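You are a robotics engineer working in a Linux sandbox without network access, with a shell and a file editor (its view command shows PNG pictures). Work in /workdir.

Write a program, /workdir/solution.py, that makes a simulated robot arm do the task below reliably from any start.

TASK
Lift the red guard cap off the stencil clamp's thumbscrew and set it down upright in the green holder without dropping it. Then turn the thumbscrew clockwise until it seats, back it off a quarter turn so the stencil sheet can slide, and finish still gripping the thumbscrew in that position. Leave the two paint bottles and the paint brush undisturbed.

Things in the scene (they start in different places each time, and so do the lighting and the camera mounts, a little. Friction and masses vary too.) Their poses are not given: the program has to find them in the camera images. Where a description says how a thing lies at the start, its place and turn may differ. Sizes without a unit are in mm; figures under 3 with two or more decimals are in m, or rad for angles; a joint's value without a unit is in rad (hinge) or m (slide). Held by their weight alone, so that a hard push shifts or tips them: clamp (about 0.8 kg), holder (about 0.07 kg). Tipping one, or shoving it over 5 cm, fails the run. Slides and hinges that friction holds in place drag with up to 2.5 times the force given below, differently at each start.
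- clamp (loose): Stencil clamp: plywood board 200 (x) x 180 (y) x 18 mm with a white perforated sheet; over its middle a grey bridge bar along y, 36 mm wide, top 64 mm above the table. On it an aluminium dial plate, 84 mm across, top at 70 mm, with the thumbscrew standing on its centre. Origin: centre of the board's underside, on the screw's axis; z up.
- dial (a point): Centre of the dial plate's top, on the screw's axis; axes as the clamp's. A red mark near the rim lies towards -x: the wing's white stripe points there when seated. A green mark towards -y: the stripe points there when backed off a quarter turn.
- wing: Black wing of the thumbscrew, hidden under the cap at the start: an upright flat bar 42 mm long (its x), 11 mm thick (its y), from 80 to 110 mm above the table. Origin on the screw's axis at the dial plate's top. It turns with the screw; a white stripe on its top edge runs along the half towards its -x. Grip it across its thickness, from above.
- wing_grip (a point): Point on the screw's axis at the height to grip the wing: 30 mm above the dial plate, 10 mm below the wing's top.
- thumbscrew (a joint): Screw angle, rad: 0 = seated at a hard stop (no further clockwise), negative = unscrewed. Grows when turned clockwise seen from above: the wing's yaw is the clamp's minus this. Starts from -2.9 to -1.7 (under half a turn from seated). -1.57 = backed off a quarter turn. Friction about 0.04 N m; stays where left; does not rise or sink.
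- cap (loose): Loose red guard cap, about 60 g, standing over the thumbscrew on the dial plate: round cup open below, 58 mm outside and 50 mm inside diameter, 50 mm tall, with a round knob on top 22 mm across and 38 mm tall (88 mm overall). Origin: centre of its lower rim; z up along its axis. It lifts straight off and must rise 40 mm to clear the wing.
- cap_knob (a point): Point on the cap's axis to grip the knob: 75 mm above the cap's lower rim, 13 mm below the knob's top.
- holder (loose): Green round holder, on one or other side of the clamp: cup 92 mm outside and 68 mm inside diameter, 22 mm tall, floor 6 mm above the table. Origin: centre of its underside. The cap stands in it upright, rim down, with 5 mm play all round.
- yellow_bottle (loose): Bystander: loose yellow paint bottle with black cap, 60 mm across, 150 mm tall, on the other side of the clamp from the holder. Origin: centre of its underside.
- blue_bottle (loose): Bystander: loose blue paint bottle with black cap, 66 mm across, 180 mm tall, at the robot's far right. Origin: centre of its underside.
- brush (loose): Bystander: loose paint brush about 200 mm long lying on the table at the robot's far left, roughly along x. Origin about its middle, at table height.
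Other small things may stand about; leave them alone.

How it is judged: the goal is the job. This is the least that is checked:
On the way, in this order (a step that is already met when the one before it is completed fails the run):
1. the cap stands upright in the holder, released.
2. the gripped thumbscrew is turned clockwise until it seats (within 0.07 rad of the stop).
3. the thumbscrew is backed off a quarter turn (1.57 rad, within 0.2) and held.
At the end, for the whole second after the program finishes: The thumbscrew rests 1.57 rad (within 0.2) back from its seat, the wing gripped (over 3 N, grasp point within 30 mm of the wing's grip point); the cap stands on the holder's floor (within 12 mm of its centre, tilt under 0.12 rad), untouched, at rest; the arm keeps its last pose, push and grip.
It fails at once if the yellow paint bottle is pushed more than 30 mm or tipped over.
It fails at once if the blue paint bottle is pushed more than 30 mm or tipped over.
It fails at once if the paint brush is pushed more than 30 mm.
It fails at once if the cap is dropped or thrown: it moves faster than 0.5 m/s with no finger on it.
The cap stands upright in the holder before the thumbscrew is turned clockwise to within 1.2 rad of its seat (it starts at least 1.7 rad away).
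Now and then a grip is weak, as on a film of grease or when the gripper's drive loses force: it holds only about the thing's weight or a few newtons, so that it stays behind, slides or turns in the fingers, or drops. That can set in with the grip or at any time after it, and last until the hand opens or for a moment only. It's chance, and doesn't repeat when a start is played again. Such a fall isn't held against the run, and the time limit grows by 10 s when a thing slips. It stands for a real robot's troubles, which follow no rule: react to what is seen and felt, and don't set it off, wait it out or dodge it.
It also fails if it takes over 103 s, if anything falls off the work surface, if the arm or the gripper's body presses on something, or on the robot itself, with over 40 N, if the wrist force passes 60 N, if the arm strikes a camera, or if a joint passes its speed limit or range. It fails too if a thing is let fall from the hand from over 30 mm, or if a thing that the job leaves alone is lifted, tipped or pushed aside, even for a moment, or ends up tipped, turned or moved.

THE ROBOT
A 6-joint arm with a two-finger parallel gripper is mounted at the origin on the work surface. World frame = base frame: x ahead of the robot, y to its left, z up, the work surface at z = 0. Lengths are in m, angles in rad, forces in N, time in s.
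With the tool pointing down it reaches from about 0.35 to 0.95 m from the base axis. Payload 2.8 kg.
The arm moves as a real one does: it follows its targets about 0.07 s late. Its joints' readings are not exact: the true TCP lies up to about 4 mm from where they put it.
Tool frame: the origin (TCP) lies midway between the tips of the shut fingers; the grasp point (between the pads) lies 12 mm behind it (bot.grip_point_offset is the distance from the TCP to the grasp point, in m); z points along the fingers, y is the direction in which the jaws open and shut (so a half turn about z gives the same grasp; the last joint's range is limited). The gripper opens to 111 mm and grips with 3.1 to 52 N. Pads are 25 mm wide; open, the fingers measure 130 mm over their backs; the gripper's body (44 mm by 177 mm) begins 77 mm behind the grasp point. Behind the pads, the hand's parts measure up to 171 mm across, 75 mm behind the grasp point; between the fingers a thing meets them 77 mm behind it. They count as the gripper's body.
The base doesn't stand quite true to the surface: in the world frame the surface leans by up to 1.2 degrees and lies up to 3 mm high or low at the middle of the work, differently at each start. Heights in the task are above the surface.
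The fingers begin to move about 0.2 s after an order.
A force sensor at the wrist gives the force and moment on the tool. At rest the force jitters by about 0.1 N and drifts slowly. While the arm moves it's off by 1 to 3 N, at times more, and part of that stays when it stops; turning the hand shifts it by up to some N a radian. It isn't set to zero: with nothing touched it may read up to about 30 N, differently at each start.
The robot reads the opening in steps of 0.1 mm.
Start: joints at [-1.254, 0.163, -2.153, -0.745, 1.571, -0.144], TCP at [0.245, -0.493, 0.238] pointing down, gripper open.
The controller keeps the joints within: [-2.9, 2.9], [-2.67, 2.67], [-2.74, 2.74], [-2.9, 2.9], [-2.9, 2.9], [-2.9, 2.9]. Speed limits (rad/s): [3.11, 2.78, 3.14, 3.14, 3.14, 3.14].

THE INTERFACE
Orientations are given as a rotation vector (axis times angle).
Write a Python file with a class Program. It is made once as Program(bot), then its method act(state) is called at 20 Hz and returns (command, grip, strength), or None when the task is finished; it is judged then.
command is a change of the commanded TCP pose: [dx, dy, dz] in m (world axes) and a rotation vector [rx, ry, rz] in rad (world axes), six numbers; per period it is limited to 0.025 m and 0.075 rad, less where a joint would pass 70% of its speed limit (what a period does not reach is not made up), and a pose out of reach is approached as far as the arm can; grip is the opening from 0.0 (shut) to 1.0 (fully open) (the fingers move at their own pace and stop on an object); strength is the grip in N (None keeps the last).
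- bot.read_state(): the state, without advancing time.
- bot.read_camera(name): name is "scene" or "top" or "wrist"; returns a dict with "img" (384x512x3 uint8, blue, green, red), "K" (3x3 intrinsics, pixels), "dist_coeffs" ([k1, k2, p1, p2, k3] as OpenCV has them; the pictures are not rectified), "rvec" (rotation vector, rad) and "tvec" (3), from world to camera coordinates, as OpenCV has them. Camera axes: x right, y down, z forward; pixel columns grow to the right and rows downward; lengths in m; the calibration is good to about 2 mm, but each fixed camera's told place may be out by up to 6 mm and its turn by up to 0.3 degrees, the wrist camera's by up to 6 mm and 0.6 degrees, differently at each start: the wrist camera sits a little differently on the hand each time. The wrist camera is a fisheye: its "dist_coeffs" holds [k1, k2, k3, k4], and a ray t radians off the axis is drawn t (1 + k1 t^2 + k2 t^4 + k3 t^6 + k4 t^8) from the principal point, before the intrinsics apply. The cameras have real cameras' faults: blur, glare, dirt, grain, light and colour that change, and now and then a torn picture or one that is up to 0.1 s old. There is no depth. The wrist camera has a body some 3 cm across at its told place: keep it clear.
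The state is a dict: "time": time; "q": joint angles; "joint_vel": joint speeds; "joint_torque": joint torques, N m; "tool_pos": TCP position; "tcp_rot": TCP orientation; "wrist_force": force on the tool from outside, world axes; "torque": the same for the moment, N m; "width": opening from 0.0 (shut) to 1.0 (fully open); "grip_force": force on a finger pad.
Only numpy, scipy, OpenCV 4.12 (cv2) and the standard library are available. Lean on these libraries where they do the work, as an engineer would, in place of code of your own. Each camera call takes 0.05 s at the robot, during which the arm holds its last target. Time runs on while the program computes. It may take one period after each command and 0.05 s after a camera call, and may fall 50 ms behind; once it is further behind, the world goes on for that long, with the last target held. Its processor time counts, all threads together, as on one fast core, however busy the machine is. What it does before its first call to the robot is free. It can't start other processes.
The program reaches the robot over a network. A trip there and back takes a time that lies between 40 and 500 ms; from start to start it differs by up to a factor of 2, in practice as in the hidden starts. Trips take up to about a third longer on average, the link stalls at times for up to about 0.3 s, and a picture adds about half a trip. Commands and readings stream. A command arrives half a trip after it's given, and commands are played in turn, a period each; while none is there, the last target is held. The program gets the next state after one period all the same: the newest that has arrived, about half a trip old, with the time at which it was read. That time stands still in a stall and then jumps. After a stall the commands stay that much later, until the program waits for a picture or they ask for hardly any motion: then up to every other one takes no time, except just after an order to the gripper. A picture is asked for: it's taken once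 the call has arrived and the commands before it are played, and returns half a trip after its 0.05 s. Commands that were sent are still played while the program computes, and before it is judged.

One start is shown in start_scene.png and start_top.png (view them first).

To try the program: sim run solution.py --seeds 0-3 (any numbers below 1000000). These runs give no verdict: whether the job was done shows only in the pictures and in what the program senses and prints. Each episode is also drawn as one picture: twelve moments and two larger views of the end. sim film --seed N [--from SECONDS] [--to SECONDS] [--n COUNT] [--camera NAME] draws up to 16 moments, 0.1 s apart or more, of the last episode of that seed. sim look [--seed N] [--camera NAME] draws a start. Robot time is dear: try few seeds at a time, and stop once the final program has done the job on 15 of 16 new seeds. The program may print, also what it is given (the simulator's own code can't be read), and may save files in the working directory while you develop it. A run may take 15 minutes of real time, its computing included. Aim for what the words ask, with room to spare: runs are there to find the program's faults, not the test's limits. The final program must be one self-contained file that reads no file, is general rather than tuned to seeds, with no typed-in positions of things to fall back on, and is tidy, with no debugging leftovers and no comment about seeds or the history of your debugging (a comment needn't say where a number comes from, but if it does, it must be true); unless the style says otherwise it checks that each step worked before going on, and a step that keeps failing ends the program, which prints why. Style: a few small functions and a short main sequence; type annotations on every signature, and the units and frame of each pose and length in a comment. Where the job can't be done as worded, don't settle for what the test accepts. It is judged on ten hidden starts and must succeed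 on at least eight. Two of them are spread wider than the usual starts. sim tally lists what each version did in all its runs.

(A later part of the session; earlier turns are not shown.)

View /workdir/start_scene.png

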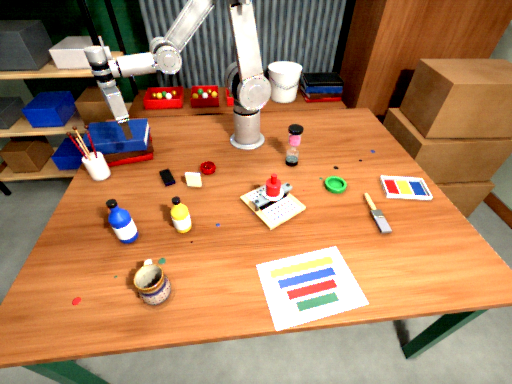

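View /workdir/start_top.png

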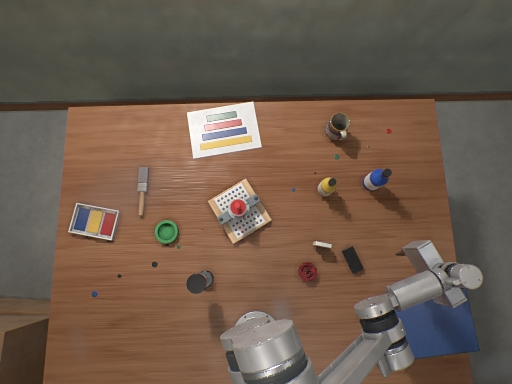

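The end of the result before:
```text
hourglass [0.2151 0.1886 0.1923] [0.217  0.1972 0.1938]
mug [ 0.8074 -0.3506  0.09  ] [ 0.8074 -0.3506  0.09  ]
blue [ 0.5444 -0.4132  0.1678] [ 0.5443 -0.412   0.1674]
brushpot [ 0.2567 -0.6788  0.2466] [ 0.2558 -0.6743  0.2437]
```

```bash
cd /workdir; cat > solution.py <<'E'
"""Move the guard cap into its holder, seat the thumbscrew and back it off a quarter turn.

Lengths are in m, angles in rad, forces in N, in the world frame unless noted. A hand pose is
[x, y, z, yaw, pitch]: the grasp point's place, the heading of the tool's x axis (the camera's
side), and how far the hand leans from upright towards that heading.
"""
from typing import Any, Callable, Generator

import cv2
import numpy as np
from scipy.optimize import least_squares
from scipy.spatial.transform import Rotation

Array = np.ndarray
View = dict[str, Array]                    # what bot.read_camera returns
Ray = tuple[Array, Array]                  # origin (m) and unit direction(s), world
Order = tuple[Array, float, float]         # pose change, opening, strength
Steps = Generator[Order, None, Any]        # a step of the job, one order per period

# Heights above the surface and sizes, m.
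DIAL_Z, WING_GRIP_Z, WING_TOP_Z, WING_THICKNESS = 0.070, 0.100, 0.110, 0.011
HOLDER_FLOOR_Z, HOLDER_TOP_Z, HOLDER_RADIUS = 0.006, 0.022, 0.046
CAP_RADIUS, CUP_HEIGHT, CAP_HEIGHT, KNOB_RADIUS = 0.029, 0.050, 0.088, 0.011
KNOB_GRIP = 0.075                          # from the cap's rim along its axis
MARK_RADII = np.linspace(0.031, 0.039, 5)  # from the screw's axis
TRAVEL_Z = 0.26                            # grasp point; the fingertips clear the tallest things
FULL_OPENING, READY_OPENING = 0.111, 0.050
SHOULDER_OFFSET = 0.079                    # of the arm's plane from the base axis
HAND_LENGTH = 0.30                         # grasp point to wrist, roughly

CAP_STRENGTH, WING_STRENGTH = 10.0, 30.0   # N; the knob slides before a touchdown gets hard
LAST_JOINT_LIMIT = 2.8                     # rad
PERIOD = 0.05                              # s
TRIES = 4
UP = np.array([0.0, 0.0, 1.0])


class Failed(Exception):
    """A step did not work; the message says why."""


def require(condition: bool, why: str) -> None:
    if not condition:
        raise Failed(why)


# ---------------------------------------------------------------- geometry

def wrap(angle: float, period: float = 2 * np.pi) -> float:
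    return (angle + period / 2) % period - period / 2


def heading(angle: float | Array) -> Array:
    """Level unit vector(s), world."""
    return np.stack([np.cos(angle), np.sin(angle), np.zeros_like(angle)], axis=-1)


def hand_rotation(pose: Array) -> Rotation:
    """Tool to world, for a hand pose."""
    return Rotation.from_euler("ZYX", [pose[3], pose[4], np.pi])


def at_height(pose: Array, z: float) -> Array:
    """The hand pose with its grasp point at z (m, world)."""
    return np.r_[pose[:2], z, pose[3:]]


def last_joint(pose: Array) -> float:
    """The last joint's angle (rad) at a hand pose; exact only for an upright hand."""
    return np.arctan2(pose[1], pose[0]) - np.arcsin(SHOULDER_OFFSET / np.hypot(*pose[:2])) - pose[3]


def project(view: View, points: Array) -> Array:
    """Pixels (..., 2) of world points (..., 3; m)."""
    lens = cv2.fisheye if len(view["dist_coeffs"]) == 4 else cv2
    pixels = lens.projectPoints(points.reshape(-1, 1, 3), view["rvec"], view["tvec"],
                                view["K"], view["dist_coeffs"])[0]
    return pixels.reshape(*points.shape[:-1], 2).astype(np.float32)


def sight(view: View, pixels: Array) -> Ray:
    """The camera's place (m) and the directions (n, 3) through pixels, world."""
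    lens = cv2.fisheye if len(view["dist_coeffs"]) == 4 else cv2
    flat = lens.undistortPoints(pixels.reshape(-1, 1, 2).astype(float), view["K"], view["dist_coeffs"])
    rays = np.c_[flat.reshape(-1, 2), np.ones(len(flat))]
    to_world = Rotation.from_rotvec(view["rvec"]).inv()
    return -to_world.apply(view["tvec"]), to_world.apply(rays / np.linalg.norm(rays, axis=1)[:, None])


def on_level(view: View, pixels: Array, z: float) -> Array:
    """World points (n, 3; m) seen at pixels, taken to lie at height z (m)."""
    origin, rays = sight(view, pixels)
    return origin + rays * (z - origin[2]) / rays[:, 2:]


def meet(a: Ray, b: Ray) -> tuple[Array, float]:
    """Where two bundles' mean rays pass closest (m, world), and the gap there (m)."""
    u, v = a[1].mean(axis=0), b[1].mean(axis=0)
    s, t = np.linalg.lstsq(np.c_[u, -v], b[0] - a[0], rcond=None)[0]
    p, q = a[0] + s * u, b[0] + t * v
    return (p + q) / 2, float(np.linalg.norm(p - q))


def sample(view: View, image: Array, points: Array) -> Array:
    """The image's values at world points (rows, columns, 3; m)."""
    return cv2.remap(image, project(view, points), None, cv2.INTER_LINEAR)


def level_grid(centre: Array, z: float, half: float, pitch: float) -> Array:
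    """Square grid of world points (m) about centre at height z; columns along x, rows along y."""
    ticks = np.arange(-round(half / pitch), round(half / pitch) + 1) * pitch
    x, y = np.meshgrid(centre[0] + ticks, centre[1] + ticks)
    return np.dstack([x, y, np.full_like(x, z)])


# ---------------------------------------------------------------- vision

def tint(view: View, colour: str) -> Array:
    """How red or green each pixel is, whatever its brightness; wood and grey give 0 or less."""
    b, g, r = cv2.split(cv2.GaussianBlur(view["img"].astype(np.float32) + 8, (0, 0), 0.7))
    if colour == "red":
        return (r - g) / (r + g) - np.abs(g - b) / (g + b)
    return 2 * (g - np.maximum(r, b)) / (g + np.maximum(r, b))


def outlines(mask: Array, least_area: float) -> list[Array]:
    """Pixel outlines (n, 2) of the mask's blobs, largest first."""
    found = cv2.findContours(mask.astype(np.uint8), cv2.RETR_EXTERNAL, cv2.CHAIN_APPROX_NONE)[0]
    found = sorted(found, key=cv2.contourArea, reverse=True)
    return [c.reshape(-1, 2) for c in found if cv2.contourArea(c) >= least_area]


def roundness(outline: Array) -> float:
    return cv2.contourArea(outline) / (np.pi * cv2.minEnclosingCircle(outline)[1] ** 2)


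def spot_cap(top: View, scene: View) -> Array:
    """Rough place (m, world) of the cap on the dial: the round red thing at that height."""
    pairs = [meet(sight(top, a), sight(scene, b))
             for a in outlines(tint(top, "red") > 0.18, 40) if roundness(a) > 0.5
             for b in outlines(tint(scene, "red") > 0.2, 40)]
    fits = [(gap + abs(point[2] - DIAL_Z - 0.035), point) for point, gap in pairs]
    misfit, point = min(fits, key=lambda fit: fit[0], default=(np.inf, None))
    require(misfit < 0.05, "the fixed cameras show no cap on the clamp")
    return point


def spot_holder(top: View) -> Array:
    """Rough place (m, world) of the holder: the largest round green thing."""
    rings = [c for c in outlines(tint(top, "green") > 0.1, 150) if roundness(c) > 0.6]
    require(len(rings) > 0, "the top camera shows no holder")
    return on_level(top, rings[0], HOLDER_TOP_Z).mean(axis=0)


def spot_loose_cap(before: View, now: View) -> Ray:
    """Sight lines to the largest red thing within reach that was not there before (scene views)."""
    known = cv2.dilate((tint(before, "red") > 0.15).astype(np.uint8), np.ones((5, 5), np.uint8))
    for outline in outlines((tint(now, "red") > 0.2) & (known == 0), 25):
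        place = on_level(now, outline, CAP_RADIUS).mean(axis=0)
        if place[0] > 0.1 and 0.3 < np.hypot(*place[:2]) < 0.95:
            return sight(now, outline)
    raise Failed("the cap is nowhere in reach")


def find_disc(view: View, colour: str, near: Array, z: float, radius: float, least_rim: float) -> Array:
    """Centre (m, world) of a coloured disc at height z, of whose rim least_rim (0..1) must show."""
    grid = level_grid(near, z, radius + 0.025, 0.0005)
    patch = np.clip(sample(view, tint(view, colour), grid) * 400, 0, 255).astype(np.uint8)
    blobs = outlines(cv2.threshold(patch, 0, 1, cv2.THRESH_OTSU)[1], 1000)
    require(len(blobs) > 0, f"no {colour} disc in the wrist picture")
    edge = grid[blobs[0][:, 1], blobs[0][:, 0], :2]

    def misfit(circle: Array) -> Array:
        return np.linalg.norm(edge - circle[:2], axis=1) - circle[2]

    circle = np.r_[cv2.minEnclosingCircle(edge.astype(np.float32))[0], radius]
    for scale in (0.002, 0.0005):
        circle = least_squares(misfit, circle, loss="cauchy", f_scale=scale).x
    dx, dy = (edge[np.abs(misfit(circle)) < 0.0012] - circle[:2]).T
    rim = np.mean(np.histogram(np.arctan2(dy, dx), 36, (-np.pi, np.pi))[0] > 0)
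    require(rim >= least_rim and abs(circle[2] / radius - 1) < 0.12, f"the {colour} disc has the wrong shape")
    return np.r_[circle[:2], z]


def cap_misfit(knob: Array, axis: Array, bundles: list[Ray]) -> Array:
    """By how much (m) each ray misses (+) or cuts (-) a cap with this grip point and axis, world."""
    misses = []
    for origin, rays in bundles:
        depths = (rays @ (knob - 0.04 * axis - origin))[:, None] + np.linspace(-0.055, 0.055, 75)
        points = origin + rays[:, None] * depths[..., None] - (knob - KNOB_GRIP * axis)
        along = points @ axis
        across = np.linalg.norm(points - along[..., None] * axis, axis=-1)
        cup = np.maximum(across - CAP_RADIUS, np.maximum(-along, along - CUP_HEIGHT))
        stem = np.maximum(across - KNOB_RADIUS, np.maximum(-along, along - CAP_HEIGHT))
        misses.append(np.minimum(cup, stem).min(axis=1))
    return np.concatenate(misses)


def fit_cap(views: list[View], line: Ray) -> tuple[Array, Array]:
    """Grip point (m) and axis, world, of a cap in any attitude near a sight line, from its outlines."""
    bundles = []
    for view in views:
        blobs = [sight(view, c[::len(c) // 50]) for c in outlines(tint(view, "red") > 0.13, 900)]
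        require(len(blobs) > 0, "no cap in the wrist picture")
        bundles.append(min(blobs, key=lambda blob: meet(blob, line)[1]))
    middle = meet(*bundles)[0]

    def misfit(x: Array) -> Array:
        return cap_misfit(x[:3], Rotation.from_rotvec([*x[3:], 0]).apply(UP), bundles)

    tilts = [np.zeros(3), *(np.pi / 2 * heading(np.arange(6) * np.pi / 3))]
    starts = [np.r_[middle + 0.04 * Rotation.from_rotvec(t).apply(UP), t[:2]] for t in tilts]
    best = min((least_squares(misfit, x, loss="soft_l1", f_scale=0.001, x_scale=[1, 1, 1, 30, 30], max_nfev=20)
                for x in starts), key=lambda fit: fit.cost)
    require(np.median(np.abs(best.fun)) < 0.002, "the red outline does not fit the cap")
    return best.x[:3], Rotation.from_rotvec([*best.x[3:], 0]).apply(UP)


def wing_template(stripe: float, pitch: float) -> Array:
    """Grey picture of the wing on its hub from above, the stripe at that heading; pitch in m a pixel."""
    grid = level_grid(np.zeros(2), 0.0, 0.024, pitch)
    along, across = grid @ heading(stripe), np.abs(grid @ heading(stripe + np.pi / 2))

    def inside(distance: Array) -> Array:
        return np.clip(0.5 - distance / 0.001, 0, 1)

    bar = inside(np.maximum(np.abs(along) - 0.021, across - WING_THICKNESS / 2))
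    hub = inside(np.hypot(along, across) - 0.0095)
    white = inside(np.maximum(np.abs(along - 0.011) - 0.0095, across - 0.003))
    return (1 - np.maximum(bar, hub) + 1.3 * white).astype(np.float32)


def find_wing(view: View, near: Array) -> tuple[Array, float]:
    """The screw's axis (m, world, at the wing's top) and the stripe's heading (rad), from above."""
    def sharpened(image: Array) -> Array:
        return image - cv2.GaussianBlur(image, (0, 0), 8)

    pitch = 0.0005
    grid = level_grid(near, WING_TOP_Z, 0.045, pitch)
    patch = sharpened(sample(view, view["img"], grid).mean(axis=2, dtype=np.float32))

    def match(stripe: float) -> tuple[float, float, Array]:
        template = sharpened(wing_template(stripe, pitch))
        _, score, _, (column, row) = cv2.minMaxLoc(cv2.matchTemplate(patch, template, cv2.TM_CCOEFF_NORMED))
        return score, stripe, grid[row + len(template) // 2, column + len(template) // 2]

    rough = max(map(match, np.arange(-np.pi, np.pi, 0.1)))[1]
    score, stripe, centre = max(map(match, rough + np.arange(-0.1, 0.1, 0.01)))
    require(score > 0.45, "no wing in the wrist picture")
    return centre, stripe


def find_seat(view: View, axis: Array) -> float:
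    """Heading (rad, world) of the dial's red mark; the green one lies a quarter turn anticlockwise."""
    angles = np.radians(np.arange(360.0))
    ring = np.r_[axis[:2], DIAL_Z] + MARK_RADII[:, None, None] * heading(angles)
    red, green = (sample(view, tint(view, c), ring).mean(axis=0).clip(0) for c in ("red", "green"))
    score = np.convolve(np.tile(red + np.roll(green, -90), 3), np.hanning(13) / 6, "same")[360:720]
    require(score.max() - np.median(score) > 0.08, "no marks on the dial")
    return angles[score.argmax()]


# ---------------------------------------------------------------- planning

def not_wood(view: View) -> Array:
    """1 where a fixed camera sees something other than the table, else 0."""
    light = np.log(cv2.GaussianBlur(view["img"].astype(np.float32) + 8, (0, 0), 1.0))
    chroma = light - light.mean(axis=2, keepdims=True)
    wood = np.median(sample(view, chroma, level_grid(np.array([0.5, 0.0]), 0.0, 0.3, 0.02)), axis=(0, 1))
    return (np.linalg.norm(chroma - wood, axis=2) > 0.6 * np.linalg.norm(wood)).astype(np.float32)


def awkwardness(pose: Array, clutter: list[tuple[View, Array]]) -> float:
    """Cost of a hand pose: the hand in space that both fixed cameras see filled, or a strained arm."""
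    body = level_grid(np.zeros(2), -0.065, 0.11, 0.01)[:, 7:-7].reshape(-1, 3)    # m from the grasp point,
    camera = level_grid(np.array([0.08, -0.02]), -0.125, 0.03, 0.01).reshape(-1, 3)  # tool axes, with margin
    wrist = np.linspace(-0.1, -HAND_LENGTH, 9)[:, None] * UP
    points = pose[:3] + hand_rotation(pose).apply(np.vstack([body, camera, wrist]))
    filled = np.prod([sample(view, mask, points[None]) for view, mask in clutter], axis=0).sum()
    reach = np.hypot(*points[-1, :2])
    return filled + 1000 * (max(0.38 - reach, reach - 0.88, 0) + max(abs(last_joint(pose)) - 2.5, 0))


def plan_transfer(knob: Array, axis: Array, holder: Array, yaw: float,
                  clutter: list[tuple[View, Array]]) -> tuple[Array, Array]:
    """Hand poses that pick the cap by its knob (m, world) and stand it in the holder; yaw is the hand's now."""
    goal = np.r_[holder[:2], HOLDER_FLOOR_Z + KNOB_GRIP]
    yaws = np.arange(-12, 13) * np.pi / 12
    tilt, towards = np.arccos(axis[2]), np.arctan2(axis[1], axis[0])
    if tilt < 0.1:
        options = [(np.r_[knob, y, 0], np.r_[goal, y, 0]) for y in yaws]
    else:   # share the cap's tilt between the two poses, camera side up or down
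        options = [(np.r_[knob, wrap(towards + flip), side * lean], np.r_[goal, y, side * (lean - tilt)])
                   for flip, side in ((0.0, 1), (np.pi, -1))
                   for lean in np.minimum([0.5, 0.8], tilt) for y in yaws]
    return min(options, key=lambda o: awkwardness(o[0], clutter) + awkwardness(o[1], clutter)
               + abs(o[0][3] - yaw) + abs(o[1][3] - o[0][3]) + 5 * abs(o[1][4]))


def plan_wing_grip(axis: Array, stripe: float, turn: float) -> Array:
    """Hand pose on the wing that leaves the last joint most room to turn it by turn (rad) and back."""
    poses = [np.r_[axis[:2], WING_GRIP_Z, stripe + k * np.pi, 0] for k in range(-3, 4)]
    least = max(-LAST_JOINT_LIMIT, -LAST_JOINT_LIMIT + np.pi / 2 - turn)
    roomy = [p for p in poses if last_joint(p) > least]
    return roomy[-1]


# ---------------------------------------------------------------- the arm

class Arm:
    """Streams smooth motions to the robot and keeps track of what has been ordered."""

    def __init__(self, bot: Any) -> None:
        self.bot = bot
        self.state = bot.read_state()
        self.opening, self.strength = READY_OPENING, CAP_STRENGTH    # m, N
        self.pose = self.measured(self.state["q"][0] - self.state["q"][5])    # ordered hand pose
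        self.camera_shift = np.zeros(3)                              # m, wrist camera's axes

    def measured(self, near_yaw: float) -> Array:
        """The hand pose as last read, its yaw within half a turn of near_yaw."""
        x, y, z = Rotation.from_rotvec(self.state["tcp_rot"]).as_matrix().T
        yaw = near_yaw + wrap(np.arctan2(y[0], -y[1]) - near_yaw)
        return np.r_[self.state["tool_pos"] - self.bot.grip_point_offset * z, yaw, -np.arcsin(x[2])]

    def order(self, pose: Array) -> Order:
        """One period's order, taking the hand to a nearby pose."""
        old, new = hand_rotation(self.pose), hand_rotation(pose)
        shift = pose[:3] - self.pose[:3] + self.bot.grip_point_offset * (new.apply(UP) - old.apply(UP))
        self.pose = pose
        return np.r_[shift, (new * old.inv()).as_rotvec()], self.opening / FULL_OPENING, self.strength

    def hold(self, seconds: float, until: Callable[[], bool] = lambda: False) -> Steps:
        """Stay put for that long, or until the condition is met; returns whether it was."""
        for _ in range(round(seconds / PERIOD)):
            if until():
                return True
            yield self.order(self.pose)
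        return False

    def glide(self, goal: Array, speed: float = 0.3, spin: float = 0.9,
              until: Callable[[], bool] = lambda: False, eased: bool = True) -> Steps:
        """Go straight to a hand pose at a mean speed (m/s, rad/s); returns whether until cut it short."""
        start, change = self.pose, goal - self.pose
        seconds = max(np.linalg.norm(change[:3]) / speed, np.linalg.norm(change[3:]) / spin, PERIOD)
        if eased:
            seconds = max(seconds, 0.8 * np.sqrt(np.linalg.norm(change[:3]) / 0.1))
        for share in np.linspace(0, 1, int(seconds / PERIOD) + 2)[1:]:
            if until():
                return True
            yield self.order(start + change * ((1 - np.cos(np.pi * share)) / 2 if eased else share))
        return False

    def settle(self) -> Steps:
        """Wait until the readings show the hand at rest where it was sent."""
        def arrived() -> bool:
            error = np.abs(self.measured(self.pose[3]) - self.pose)
            return error[:3].max() < 0.004 and error[3:].max() < 0.03 and np.abs(self.state["joint_vel"]).max() < 0.03

        if not (yield from self.hold(2.5, arrived)):
            self.pose = self.measured(self.pose[3])
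            raise Failed("the hand did not get where it was sent")

    def move(self, goal: Array, speed: float = 0.3) -> Steps:
        yield from self.glide(goal, speed)
        yield from self.settle()

    def holds(self, thickness: float, least_force: float = 0.0) -> bool:
        """Whether the jaws are on something that thick (m) with at least that force (N)."""
        return (abs(self.state["width"] * FULL_OPENING - thickness) < 0.003
                and self.state["grip_force"] >= least_force)

    def grip(self, thickness: float, strength: float) -> Steps:
        self.opening, self.strength = 0.0, strength
        firm = yield from self.hold(2.0, lambda: self.holds(thickness, 0.7 * strength))
        require(firm, "the grip is empty, askew or weak")

    def withdraw(self) -> Steps:
        """Let go, back out along the fingers and rise to travel height."""
        self.opening = READY_OPENING
        yield from self.hold(2.0, lambda: self.state["width"] * FULL_OPENING > 0.7 * READY_OPENING)
        if self.pose[2] < TRAVEL_Z - 0.04:
            yield from self.glide(self.pose + np.r_[hand_rotation(self.pose).apply(-0.04 * UP), 0, 0], 0.1)
        yield from self.glide(np.r_[self.pose[:2], TRAVEL_Z, self.pose[3], 0])

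    def picture(self) -> View:
        """A wrist picture, its pose corrected for the camera's true place on the hand."""
        view = self.bot.read_camera("wrist")
        return {**view, "tvec": view["tvec"] + self.camera_shift}

    def look_down(self, place: Array, yaw: float) -> Steps:
        """Put the wrist camera straight over a place (m, world); returns its picture."""
        mount = hand_rotation(np.r_[0, 0, 0, yaw, 0]).apply([0.082, -0.022, 0.0])    # m, from tool axes
        yield from self.move(np.r_[(place - mount)[:2], TRAVEL_Z, yaw, 0])
        yield from self.hold(0.15)
        return self.picture()

    def sideways(self) -> float:
        """The yaw nearest the hand's that has the camera beside it, as seen from the base."""
        return np.copysign(np.pi / 2, self.pose[3])


def retry(what: str, attempt: Callable[[int], Steps]) -> Steps:
    """Run attempt(0), attempt(1), ... until one works; returns its result."""
    for count in range(TRIES):
        try:
            return (yield from attempt(count))
        except Failed as why:
            print(f"{what}, try {count + 1}: {why}")
    raise Failed(f"{what} keeps failing")


# ---------------------------------------------------------------- the job

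class Program:
    def __init__(self, bot: Any) -> None:
        self.bot, self.arm = bot, Arm(bot)
        self.steps = self.job()

    def act(self, state: dict[str, Any]) -> Order | None:
        self.arm.state = state
        try:
            return next(self.steps, None)
        except Failed as why:
            print(f"Stopped: {why}")
            return None

    def job(self) -> Steps:
        yield from retry("surveying the table", self.survey)
        yield from retry("finding the cap", self.calibrate_on_cap)
        yield from retry("moving the cap", self.move_cap)
        yield from retry("setting the screw", self.set_screw)

    def survey(self, count: int) -> Steps:
        """Rough places (m, world) of the screw and the holder, and what else stands about."""
        yield from self.arm.hold(0.3 * count)
        top, self.scene = self.bot.read_camera("top"), self.bot.read_camera("scene")
        self.screw, self.holder = spot_cap(top, self.scene), spot_holder(top)
        self.clutter = [(view, not_wood(view)) for view in (top, self.scene)]
        yield from self.arm.glide(at_height(self.arm.pose, TRAVEL_Z))

    def calibrate_on_cap(self, count: int) -> Steps:
        """Half a turn of the hand mirrors the camera's mounting error, so two looks tell it from the cap's place."""
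        seen, first = [], self.arm.sideways()
        for yaw in (first, -first):
            view = yield from self.arm.look_down(self.screw, yaw - 0.1 * count * np.sign(first))
            seen.append(find_disc(view, "red", self.screw, DIAL_Z + CUP_HEIGHT, CAP_RADIUS, 0.6))
        require(np.linalg.norm(seen[1] - seen[0]) < 0.03, "the two looks disagree")
        self.screw = (seen[0] + seen[1]) / 2
        self.arm.camera_shift = Rotation.from_rotvec(view["rvec"]).apply(seen[1] - self.screw)

    def move_cap(self, count: int) -> Steps:
        knob, axis = np.r_[self.screw[:2], DIAL_Z + KNOB_GRIP], UP
        if count:
            yield from self.arm.withdraw()
            knob, axis = yield from self.find_loose_cap()
        view = yield from self.arm.look_down(self.holder, self.arm.sideways())
        self.holder = find_disc(view, "green", self.holder, HOLDER_TOP_Z, HOLDER_RADIUS, 0.5)
        if axis[2] > np.cos(0.1) and np.linalg.norm(knob[:2] - self.holder[:2]) < 0.008:
            return
        pick, place = plan_transfer(knob, axis, self.holder, self.arm.pose[3], self.clutter)
        yield from self.pick_cap(pick)
        yield from self.place_cap(place)
        view = yield from self.arm.look_down(self.holder, self.arm.sideways())
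        cap = find_disc(view, "red", self.holder, HOLDER_FLOOR_Z + CUP_HEIGHT, CAP_RADIUS, 0.8)
        require(np.linalg.norm(cap[:2] - self.holder[:2]) < 0.009, "the cap is not in the holder")

    def find_loose_cap(self) -> Steps:
        """Grip point (m) and axis, world, of the cap wherever it has come to rest."""
        yield from self.arm.settle()
        scene = self.bot.read_camera("scene")
        if sample(scene, tint(scene, "red"), level_grid(self.screw, DIAL_Z + 0.035, 0.01, 0.005)).mean() > 0.2:
            line, z = sight(scene, project(scene, np.r_[self.screw[:2], DIAL_Z + 0.035])), DIAL_Z + 0.035
        else:
            line, z = spot_loose_cap(self.scene, scene), CAP_RADIUS
        ray = line[1].mean(axis=0)
        near, yaw, views = line[0] + ray * (z - line[0][2]) / ray[2], self.arm.sideways(), []
        for offset in ([0.0, 0.12, 0.0], [0.0, -0.12, 0.0]):    # m, world
            views.append((yield from self.arm.look_down(near + offset, yaw)))
        return fit_cap(views, line)

    def pick_cap(self, pick: Array) -> Steps:
        arm = self.arm
        ready = pick + np.r_[hand_rotation(pick).apply(-0.04 * UP), 0, 0]
        yield from arm.glide(at_height(ready, TRAVEL_Z))
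        yield from arm.glide(ready)
        yield from self.approach(pick)
        yield from arm.grip(2 * KNOB_RADIUS, CAP_STRENGTH)

    def approach(self, grip: Array) -> Steps:
        """Cover the last stretch to a hand pose slowly, stopping if the fingers hit something."""
        arm = self.arm
        free = arm.state["wrist_force"]
        hit = yield from arm.glide(grip, 0.04, until=lambda: np.linalg.norm(arm.state["wrist_force"] - free) > 12)
        require(not hit, "the fingers hit something")
        yield from arm.settle()

    def place_cap(self, place: Array) -> Steps:
        """Lift the held cap clear, carry it over the holder, lower it until it touches and let go."""
        arm = self.arm

        def lost() -> bool:
            return not arm.holds(2 * KNOB_RADIUS)

        carry_z = arm.pose[2] + 0.07 if arm.pose[2] > DIAL_Z + CUP_HEIGHT else TRAVEL_Z
        for goal, speed in ((at_height(arm.pose, carry_z), 0.06), (at_height(place, carry_z), 0.15),
                            (at_height(place, place[2] + 0.045), 0.12)):
            require(not (yield from arm.glide(goal, speed, until=lost)), "the cap slipped out of the fingers")
        yield from arm.settle()
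        require(not lost(), "the cap slipped out of the fingers")
        free = arm.state["wrist_force"][2]

        def landed() -> bool:
            return lost() or arm.state["wrist_force"][2] - free > 3.5

        for rise, speed in ((0.010, 0.03), (-0.015, 0.01)):
            yield from arm.glide(at_height(place, place[2] + rise), speed, until=landed, eased=False)
        yield from arm.hold(0.5, landed)
        yield from arm.glide(at_height(arm.pose, arm.measured(place[3])[2]), 0.03)
        yield from arm.withdraw()

    def set_screw(self, count: int) -> Steps:
        arm = self.arm
        if count:
            yield from arm.withdraw()
        view = yield from arm.look_down(self.screw, arm.sideways())
        self.screw, stripe = find_wing(view, self.screw)
        turn = wrap(stripe - find_seat(view, self.screw) - np.pi / 2) + np.pi / 2    # rad, clockwise to the seat
        grip = plan_wing_grip(self.screw, stripe, turn)
        yield from arm.glide(at_height(grip, TRAVEL_Z))
        yield from arm.glide(at_height(grip, WING_GRIP_Z + 0.04))
        yield from self.approach(grip)
        yield from arm.grip(WING_THICKNESS, WING_STRENGTH)
        room = LAST_JOINT_LIMIT - last_joint(grip)
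        if turn + 0.1 > room:
            yield from self.turn_wing(grip[3] - 1.0)
            raise Failed("the wrist needs a fresh grip to reach the seat")
        seated = yield from self.seat_wing(grip[3] - turn)
        yield from self.turn_wing(seated + np.pi / 2)
        print(f"Backed off {arm.measured(seated)[3] - seated:.2f} rad from the seat.")

    def turn_wing(self, yaw: float) -> Steps:
        """Turn the gripped wing until the hand has that yaw (rad, world)."""
        arm = self.arm
        free = arm.state["torque"][2]

        def amiss() -> bool:
            return not arm.holds(WING_THICKNESS, 0.3 * WING_STRENGTH) or abs(arm.state["torque"][2] - free) > 0.6

        yield from arm.glide(np.r_[arm.pose[:3], yaw, 0], spin=0.7, until=amiss)
        yield from arm.settle()
        require(not amiss() and abs(arm.pose[3] - yaw) < 0.01, "the wing slipped in the fingers or jammed")

    def seat_wing(self, expected: float) -> Steps:
        """Turn to just short of the expected yaw, then feel for the stop; returns the hand's yaw there (rad)."""
        arm = self.arm
        yield from self.turn_wing(expected + 0.12)
        drag = arm.state["torque"][2]

        def stopped() -> bool:
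            return arm.state["torque"][2] - drag > 0.18

        yield from arm.glide(np.r_[arm.pose[:3], expected - 0.2, 0], spin=0.08, until=stopped, eased=False)
        require((yield from arm.hold(0.6, stopped)), "no stop was felt")
        require(arm.holds(WING_THICKNESS, 0.3 * WING_STRENGTH), "the wing slipped in the fingers")
        return arm.measured(expected)[3]
E
cat > t4.py <<'E'
import pickle,time,glob
from solution import *
np.set_printoptions(precision=4, suppress=True)
rows=[]
for f in sorted(glob.glob('d/r*.pkl')):
    log,pics=pickle.load(open(f,'rb')); top,scene=pics[0][2],pics[1][2]
    t=time.process_time(); cap,hol=spot_cap(top,scene),spot_holder(top); cl=[(v,not_wood(v)) for v in (top,scene)]; print(f,cap,hol,time.process_time()-t)
    t=time.process_time();print(plan_transfer(np.r_[cap[:2],.145],UP,hol,1.57,cl),time.process_time()-t)
    print([round(float(awkwardness(np.r_[hol[:2],.081,y,0],cl))) for y in np.arange(-6,7)*np.pi/12])
    rows.append(np.hstack([cl[0][1],cl[1][1]])*255)
    W=[p for p in pics if p[1]=='wrist']
    if len(W)>11:
        for p in W[:2]: print(find_disc(p[2],'green',hol,.022,.046,.8))
        for p in W[2:4]: print(find_disc(p[2],'red',cap,.12,.029,.9))
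        for p in W[-3:]:
            t=time.process_time();c,s=find_wing(p[2],cap); print(c,s,find_seat(p[2],c),time.process_time()-t)
    else:
        for i,j in ((0,4),(1,5),(0,2),(2,4)):
            t=time.process_time();print(fit_cap([W[i][2],W[j][2]],sight(scene,project(scene,cap))),time.process_time()-t)
cv2.imwrite('m.png',np.vstack([np.hstack(rows[:2]),np.hstack(rows[2:4])]))
E
python3 t4.py
```

View /workdir/m.png

```text
d/r1799220166.pkl [ 0.5411 -0.0545  0.099 ] [ 0.5812 -0.2996  0.022 ] 0.04412746100000009
(array([ 0.5411, -0.0545,  0.145 ,  1.0472,  0.    ]), array([ 0.5812, -0.2996,  0.081 ,  1.0472,  0.    ])) 0.010865136000000053
[0, 0, 0, 0, 0, 0, 3, 3, 4, 0, 0, 4, 11]
(array([ 0.5342, -0.0523,  0.1462]), array([-0.0029,  0.0558,  0.9984])) 0.3586935630000001
(array([ 0.5357, -0.0549,  0.1459]), array([ 0.0304, -0.0143,  0.9994])) 0.3250594849999999
(array([ 0.5353, -0.0558,  0.1446]), array([ 0.0222, -0.0546,  0.9983])) 0.31691077899999986
(array([ 0.5334, -0.0504,  0.1447]), array([-0.0287,  0.1211,  0.9922])) 0.310047301
d/r1799220167.pkl [ 0.4228 -0.111   0.1007] [0.4084 0.1766 0.022 ] 0.04789702299999998
(array([ 0.4228, -0.111 ,  0.145 ,  0.    ,  0.    ]), array([0.4084, 0.1766, 0.081 , 0.    , 0.    ])) 0.010781335999999975
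[17, 18, 17, 17, 16, 16, 15, 12, 11, 10, 11, 13, 16]
Traceback (most recent call last):
  File "/workdir/t4.py", line 19, in <module>
    t=time.process_time();print(fit_cap([W[i][2],W[j][2]],sight(scene,project(scene,cap))),time.process_time()-t)
                                ~~~~~~~^^^^^^^^^^^^^^^^^^^^^^^^^^^^^^^^^^^^^^^^^^^^^^^^^^^
  File "/workdir/solution.py", line 215, in fit_cap
    require(np.median(np.abs(best.fun)) < 0.002, "the red outline does not fit the cap")
    ~~~~~~~^^^^^^^^^^^^^^^^^^^^^^^^^^^^^^^^^^^^^^^^^^^^^^^^^^^^^^^^^^^^^^^^^^^^^^^^^^^^^
  File "/workdir/solution.py", line 44, in require
    raise Failed(why)
solution.Failed: the red outline does not fit the cap
```

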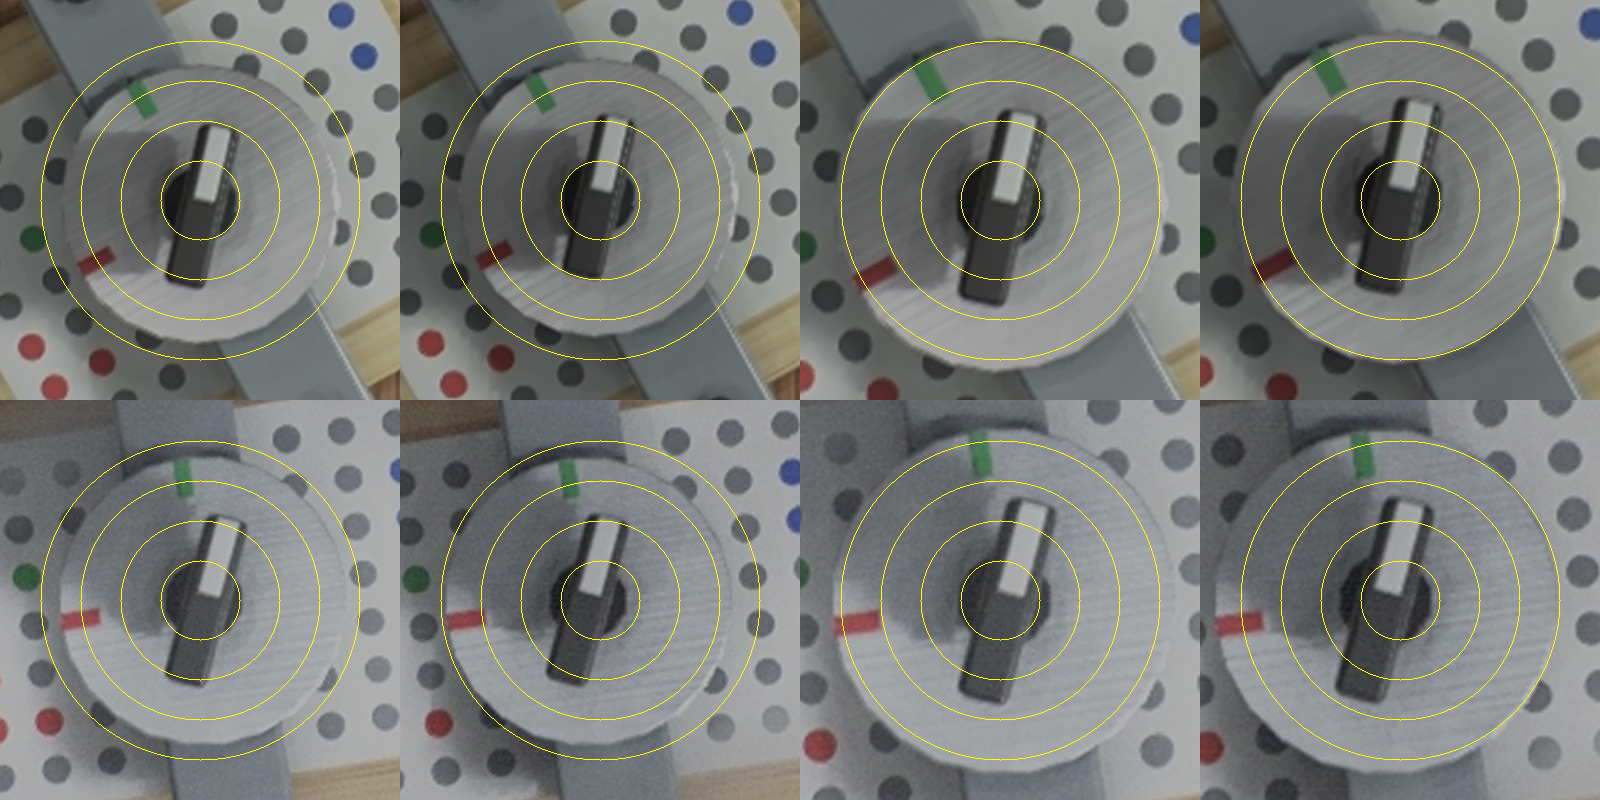

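```bash
cd /workdir; sed -i 's/^            t=time.process_time();print(fit_cap.*/            pass/' t4.py; python3 t4.py; cat > t5.py <<'E'
import pickle,glob
from solution import *
rows=[]
for f in sorted(glob.glob('d/r*.pkl'))[:2]:
    log,pics=pickle.load(open(f,'rb')); W=[p[2] for p in pics if p[1]=='wrist'][:6]
    r=[];r2=[]
    for v in W:
        im=v['img'].copy(); t=tint(v,'red')
        for th,c in ((.13,(0,255,255)),(.06,(255,0,0))):
            cv2.drawContours(im,outlines(t>th,300),-1,c,1)
        r.append(cv2.resize(im[120:280,210:370],None,fx=2,fy=2,interpolation=0)); r2.append(cv2.resize(cv2.cvtColor(np.clip(t*400+80,0,255).astype(np.uint8),8)[120:280,210:370],None,fx=2,fy=2))
    rows+= [np.hstack(r),np.hstack(r2)]
cv2.imwrite('m2.png',np.vstack(rows))
E
python3 t5.py
```

View /workdir/m.png

View /workdir/m2.png

```text
d/r1799220166.pkl [ 0.5411 -0.0545  0.099 ] [ 0.5812 -0.2996  0.022 ] 0.045203163000000046
(array([ 0.5411, -0.0545,  0.145 ,  1.0472,  0.    ]), array([ 0.5812, -0.2996,  0.081 ,  1.0472,  0.    ])) 0.010903136000000035
[0, 0, 0, 0, 0, 0, 3, 3, 4, 0, 0, 4, 11]
d/r1799220167.pkl [ 0.4228 -0.111   0.1007] [0.4084 0.1766 0.022 ] 0.046791393000000014
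(array([ 0.4228, -0.111 ,  0.145 ,  0.    ,  0.    ]), array([0.4084, 0.1766, 0.081 , 0.    , 0.    ])) 0.010910165999999943
[17, 18, 17, 17, 16, 16, 15, 12, 11, 10, 11, 13, 16]
d/r1799220288.pkl [ 0.5568 -0.0639  0.1099] [0.5424 0.2005 0.022 ] 0.046688582000000145
(array([ 0.5568, -0.0639,  0.145 ,  1.8326,  0.    ]), array([0.5424, 0.2005, 0.081 , 1.8326, 0.    ])) 0.010567575999999912
[0, 0, 0, 0, 0, 0, 0, 0, 0, 0, 0, 0, 0]
[0.5447 0.1961 0.022 ]
[0.5452 0.1953 0.022 ]
[ 0.5564 -0.0684  0.12  ]
[ 0.5566 -0.0667  0.12  ]
[ 0.5563 -0.0664  0.11  ] -1.3315926535897915 2.6354471705114375 0.12532088200000002
[ 0.5568 -0.0659  0.11  ] -1.3315926535897915 2.652900463031381 0.1225613029999999
[ 0.5563 -0.0684  0.11  ] -1.3415926535897915 2.6354471705114375 0.12615111200000007
d/r1799220316.pkl [ 0.4616 -0.027   0.1011] [ 0.4917 -0.304   0.022 ] 0.030426858999999862
(array([ 0.4616, -0.027 ,  0.145 , -0.7854,  0.    ]), array([ 0.4917, -0.304 ,  0.081 , -0.7854,  0.    ])) 0.010778176000000084
[4, 1, 1, 0, 1, 4, 8, 15, 15, 19, 16, 13, 10]
[ 0.4912 -0.3066  0.022 ]
[ 0.4879 -0.3046  0.022 ]
[ 0.4567 -0.029   0.12  ]
[ 0.4607 -0.0295  0.12  ]
[ 0.4596 -0.0295  0.11  ] -1.3015926535897915 2.9845130209103035 0.12588837099999983
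[ 0.4601 -0.029   0.11  ] -1.2915926535897915 2.9845130209103035 0.12172804299999984
[ 0.4556 -0.0295  0.11  ] -1.3015926535897915 2.9670597283903604 0.12004864399999993
[ WARN:0@1.338] global loadsave.cpp:1063 imwrite_ Unsupported depth image for selected encoder is fallbacked to CV_8U.
```

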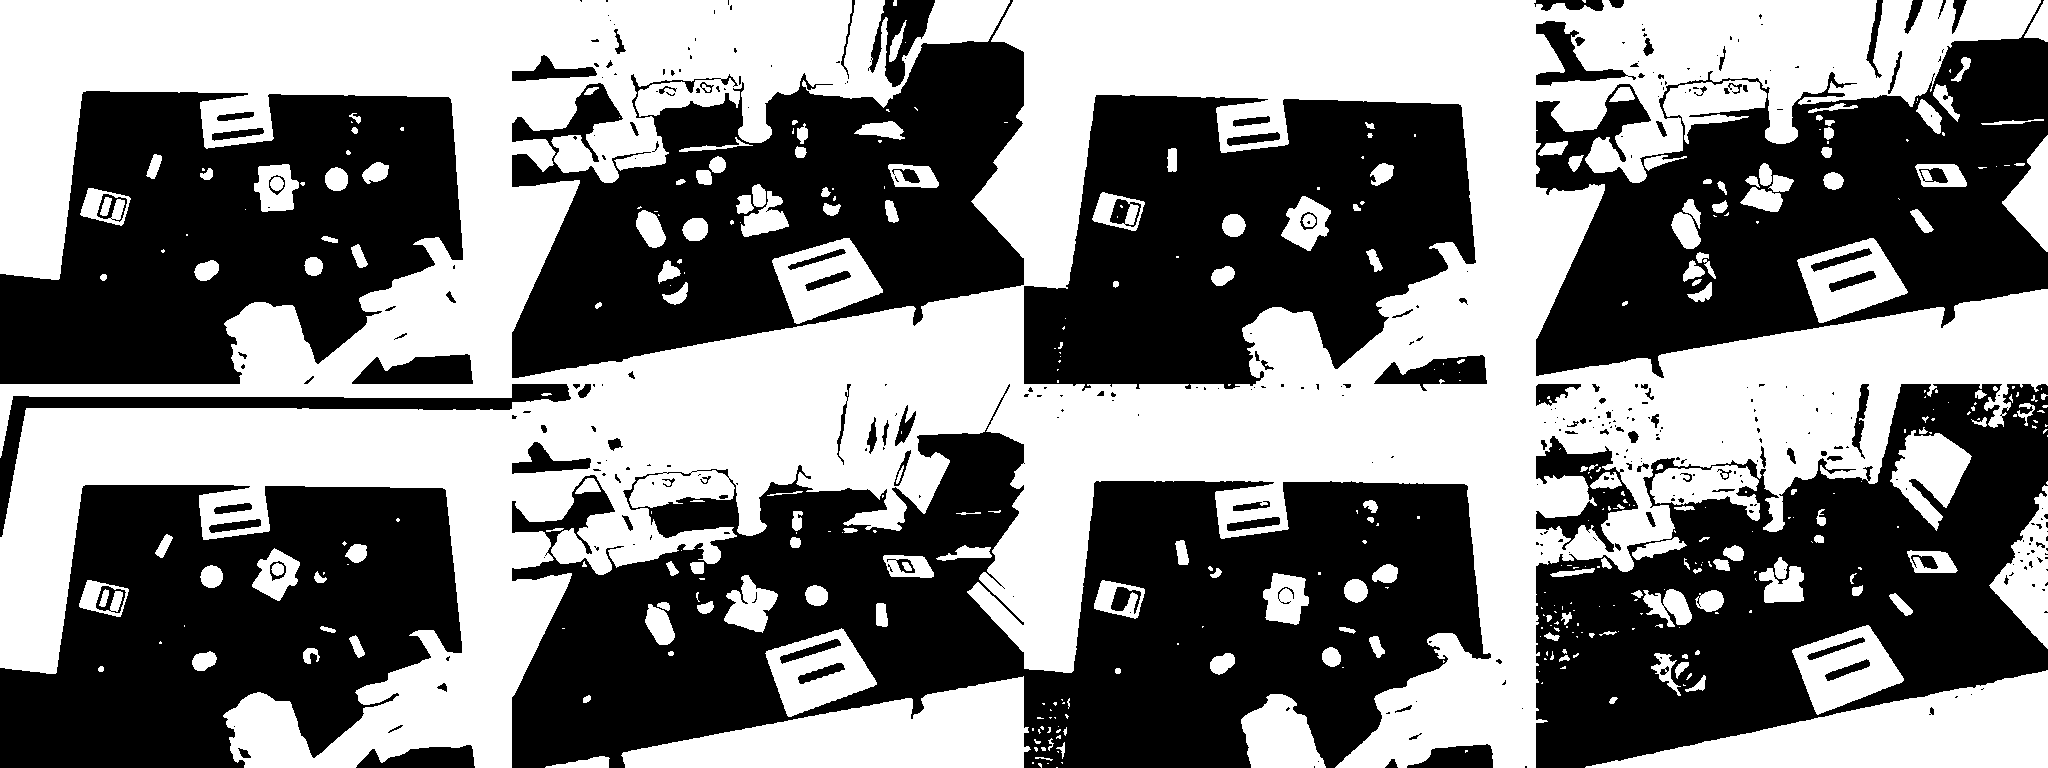

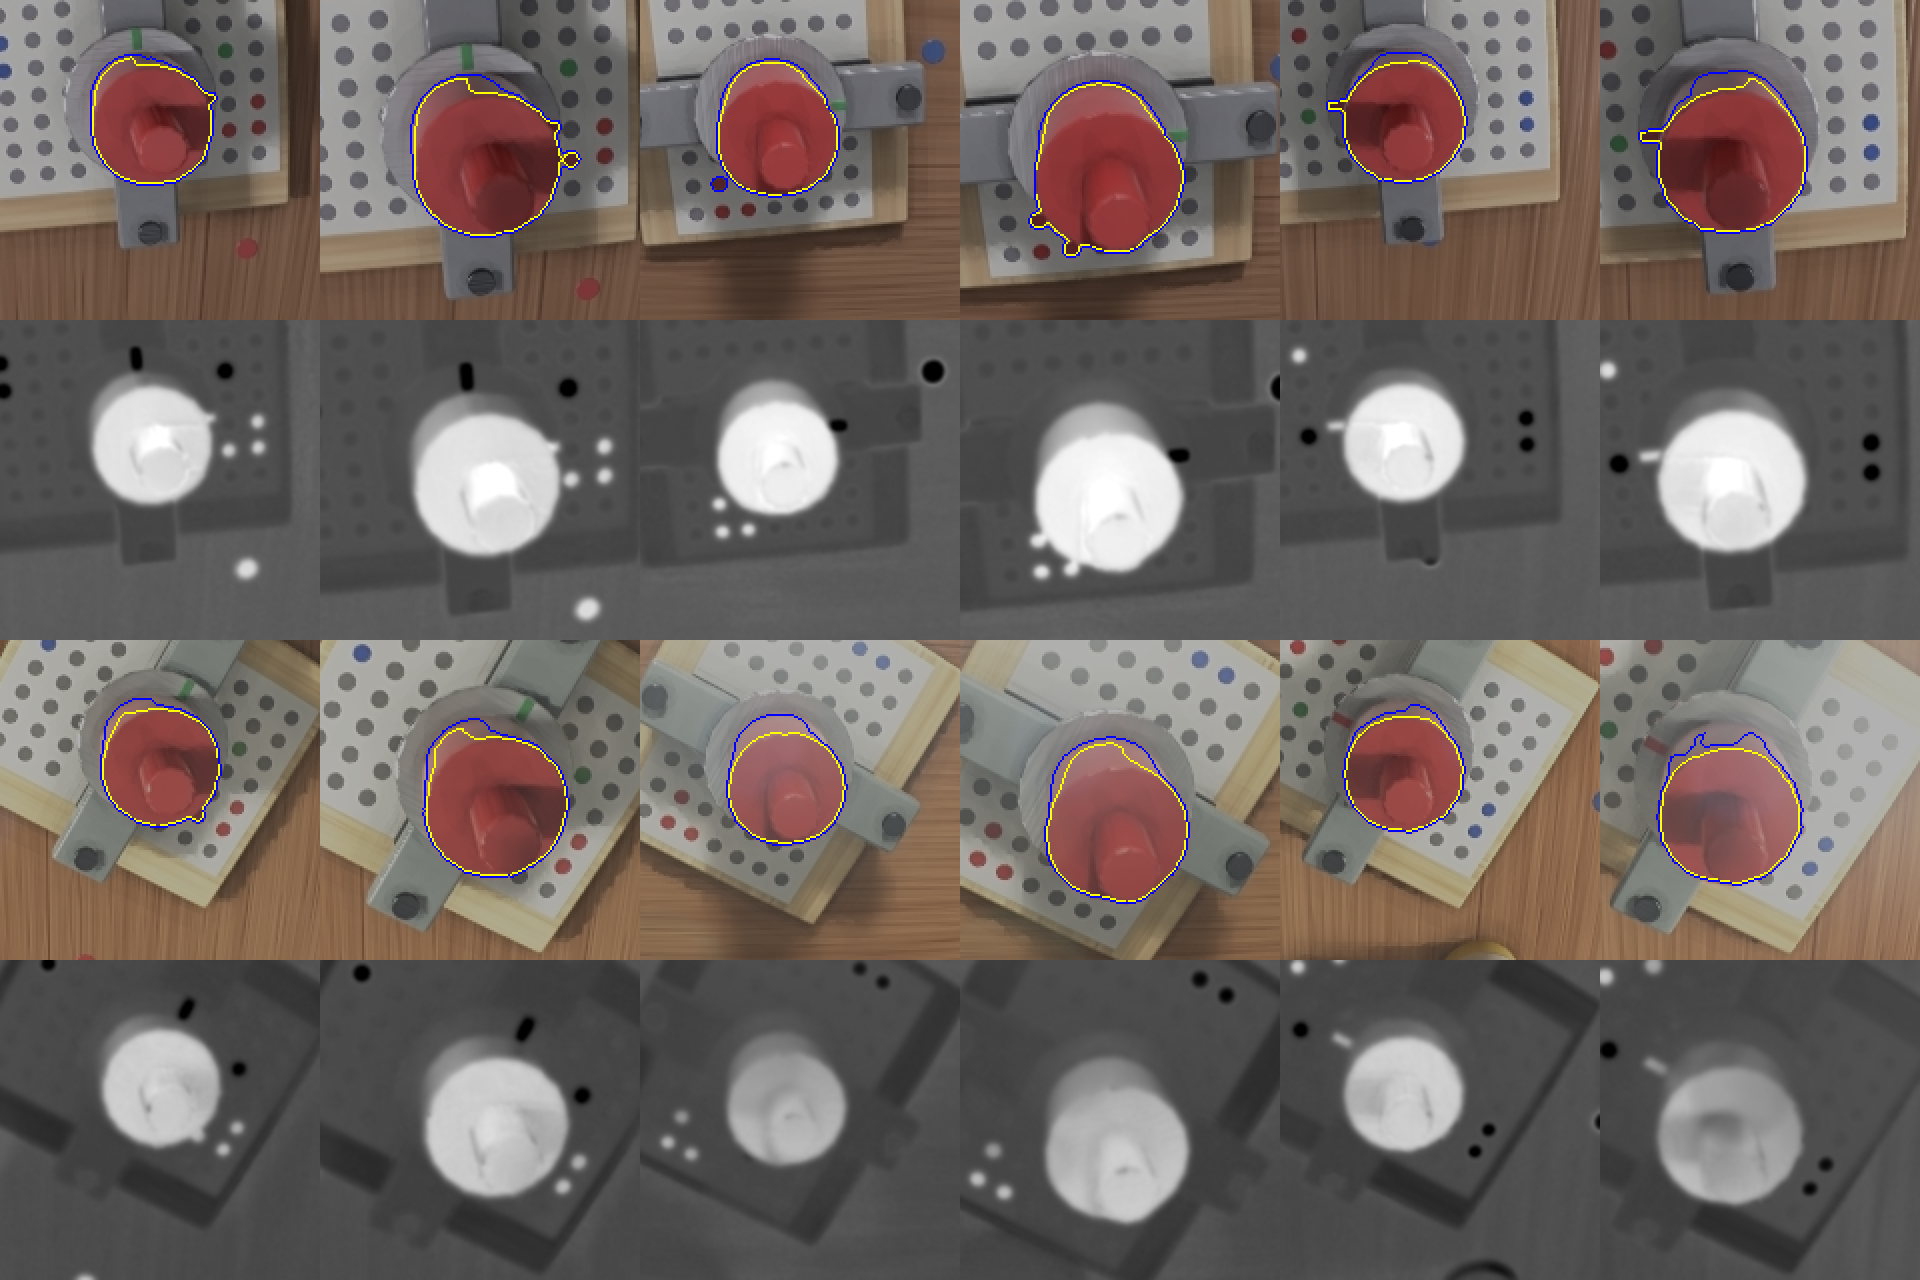

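```bash
cd /workdir; python3 - <<'E'
s=open('solution.py').read()
a=s.index('def not_wood'); b=s.index('def awkwardness')
s=s[:a]+'''def not_wood(view: View) -> Array:
    """1 where a fixed camera sees something other than the table, else 0."""
    light = np.log(cv2.GaussianBlur(view["img"].astype(np.float32) + 8, (0, 0), 1.0))
    wood = np.median(sample(view, light, level_grid(np.array([0.5, 0.0]), 0.0, 0.3, 0.02)), axis=(0, 1))
    change = light - wood
    odd = (change.std(axis=2) > 0.5 * wood.std()) | (change[..., 2] < -1.2)    # other hue, or black
    return cv2.morphologyEx(odd.astype(np.float32), cv2.MORPH_CLOSE, np.ones((7, 7), np.uint8))


'''+s[b:]
a=s.index('    def move_cap'); b=s.index('    def pick_cap')
s=s[:a]+'''    def move_cap(self, count: int) -> Steps:
        if count:
            yield from self.arm.withdraw()
        if (yield from self.inspect_holder()):
            return
        knob, axis = (yield from self.find_cap_again()) if count else (np.r_[self.screw[:2], DIAL_Z + KNOB_GRIP], UP)
        pick, place = plan_transfer(knob, axis, self.holder, self.arm.pose[3], self.clutter)
        yield from self.pick_cap(pick)
        yield from self.place_cap(place)
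        require((yield from self.inspect_holder()), "the cap does not stand in the holder")

    def inspect_holder(self) -> Steps:
        """Measure the holder's place (m, world); returns whether the cap stands upright in it."""
        view = yield from self.arm.look_down(self.holder, self.arm.sideways())
        self.holder = find_disc(view, "green", self.holder, HOLDER_TOP_Z, HOLDER_RADIUS, 0.5)
        try:
            cap = find_disc(view, "red", self.holder, HOLDER_FLOOR_Z + CUP_HEIGHT, CAP_RADIUS, 0.8)
        except Failed:
            return False
        return np.linalg.norm(cap[:2] - self.holder[:2]) < 0.009

    def find_cap_again(self) -> Steps:
        """Grip point (m) and axis, world, of the cap wherever it has come to rest."""
        arm, scene = self.arm, self.bot.read_camera("scene")
        near = np.r_[self.screw[:2], DIAL_Z + CUP_HEIGHT / 2]
        if sample(scene, tint(scene, "red"), level_grid(near, near[2], 0.01, 0.005)).mean() > 0.2:
            view = yield from arm.look_down(near, arm.sideways())
            with suppress(Failed):
                cap = find_disc(view, "red", near, DIAL_Z + CUP_HEIGHT, CAP_RADIUS, 0.8)
                return np.r_[cap[:2], DIAL_Z + KNOB_GRIP], UP
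        else:
            near = spot_loose_cap(self.scene, scene)
        views, side = [], np.copysign(0.15, arm.pose[1] - near[1])    # m along world y
        for y in (side, -side):
            views.append((yield from arm.look_down(near + [0, y, 0], 0.0)))
        return fit_cap(views, sight(scene, project(scene, near)))

'''+s[b:]
s=s.replace('from typing','from contextlib import suppress\nfrom typing')
s=s.replace('''-> Ray:
    """Sight lines to the largest red thing within reach that was not there before (scene views)."""''','''-> Array:
    """Rough place (m, world) of the largest red thing within reach that was not there before."""''').replace("return sight(now, outline)","return place")
s=s.replace('if tilt < 0.1:','if tilt < 0.2:')
open('solution.py','w').write(s)
E
cat > dev.py <<'E'
exec(open('/workdir/solution.py').read())
import pickle,time,os
np.set_printoptions(precision=4, suppress=True)
class Spy:
    def __init__(s,bot,owner): s.b=bot; s.o=owner; s.grip_point_offset=bot.grip_point_offset
    def read_state(s): return s.b.read_state()
    def read_camera(s,n):
        c=s.b.read_camera(n); s.o.pics.append((s.o.tag,n,c,s.o.arm.state)); return c
Clean=Program
class Program(Clean):
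    def __init__(s,bot):
        s.log=[];s.pics=[];s.tag='';s.name=f'd/s{time.time_ns()//1000000%10**9}.pkl'; super().__init__(Spy(bot,s))
    def act(s,st):
        c=super().act(st)
        g=s.steps; names=[]
        while g is not None and hasattr(g,'gi_code'): names.append(g.gi_code.co_name); g=g.gi_yieldfrom
        tag=[n for n in names if n not in('job','retry','glide','settle','hold','move')]
        tag=tag[-1] if tag else 'end'
        if tag!=s.tag: print(f"[{st['time']:.1f} {tag}]",end=' ')
        s.tag=tag; s.log.append((tag,st,s.arm.pose[:3].copy(),s.arm.pose[3]))
        if c is None: pickle.dump((s.log,s.pics),open(s.name,'wb')); print(s.name, 'shift',s.arm.camera_shift)
        return c
E
sim run dev.py --seeds 2-3
```

```text
seed 2: ran (96.79 s, 0.35 s of it while the program computed)
  peaks (forces smoothed over 0.04 s; joint_speed as a share of its limit): {'wrist_N': 21.21, 'joint_speed': 0.52}
  printed:
    [0.0 survey] [1.1 look_down] [10.8 pick_cap] [14.4 approach] [15.9 grip] [16.7 place_cap] [23.8 withdraw] [26.0 look_down] [30.6 set_screw] [36.3 approach] [37.8 grip] [38.7 turn_wing] [42.7 seat_wing] setting the screw, try 1: no stop was felt
    [47.3 withdraw] [49.6 look_down] [51.2 set_screw] [53.8 approach] [55.3 grip] [56.2 turn_wing] [58.7 seat_wing] setting the screw, try 2: no stop was felt
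    [63.3 withdraw] [65.6 look_down] [67.2 set_screw] [71.3 approach] [72.8 grip] [73.7 turn_wing] [75.9 seat_wing] setting the screw, try 3: no stop was felt
    [80.5 withdraw] [82.9 look_down] [84.5 set_screw] [87.0 approach] [88.6 grip] [89.5 turn_wing] [90.5 seat_wing] setting the screw, try 4: no stop was felt
    Stopped: setting the screw keeps failing
    [95.1 end] d/s220775150.pkl shift [0.0027 0.0038 0.0011]
seed 3: ran (54.63 s, 0.15 s of it while the program computed)
  peaks (forces smoothed over 0.04 s; joint_speed as a share of its limit): {'wrist_N': 20.75, 'joint_speed': 0.49}
  printed:
    [0.0 survey] [0.9 look_down] [10.2 pick_cap] [12.8 approach] [14.2 grip] [14.9 place_cap] [21.9 withdraw] [24.0 look_down] [27.8 set_screw] [29.9 approach] [31.3 grip] [32.1 turn_wing] [34.9 seat_wing] setting the screw, try 1: no stop was felt
    [39.6 withdraw] [41.8 look_down] [44.0 set_screw] [47.0 approach] [48.3 grip] [49.2 turn_wing] [49.8 seat_wing] [50.4 turn_wing] Backed off 1.57 rad from the seat.
    [53.1 end] d/s220775150.pkl shift [ 0.0002 -0.0001 -0.    ]
seed 2 drawn, picture: /workdir/pics/film_7_2.png
seed 3 drawn, picture: /workdir/pics/film_7_3.png
2 run
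```

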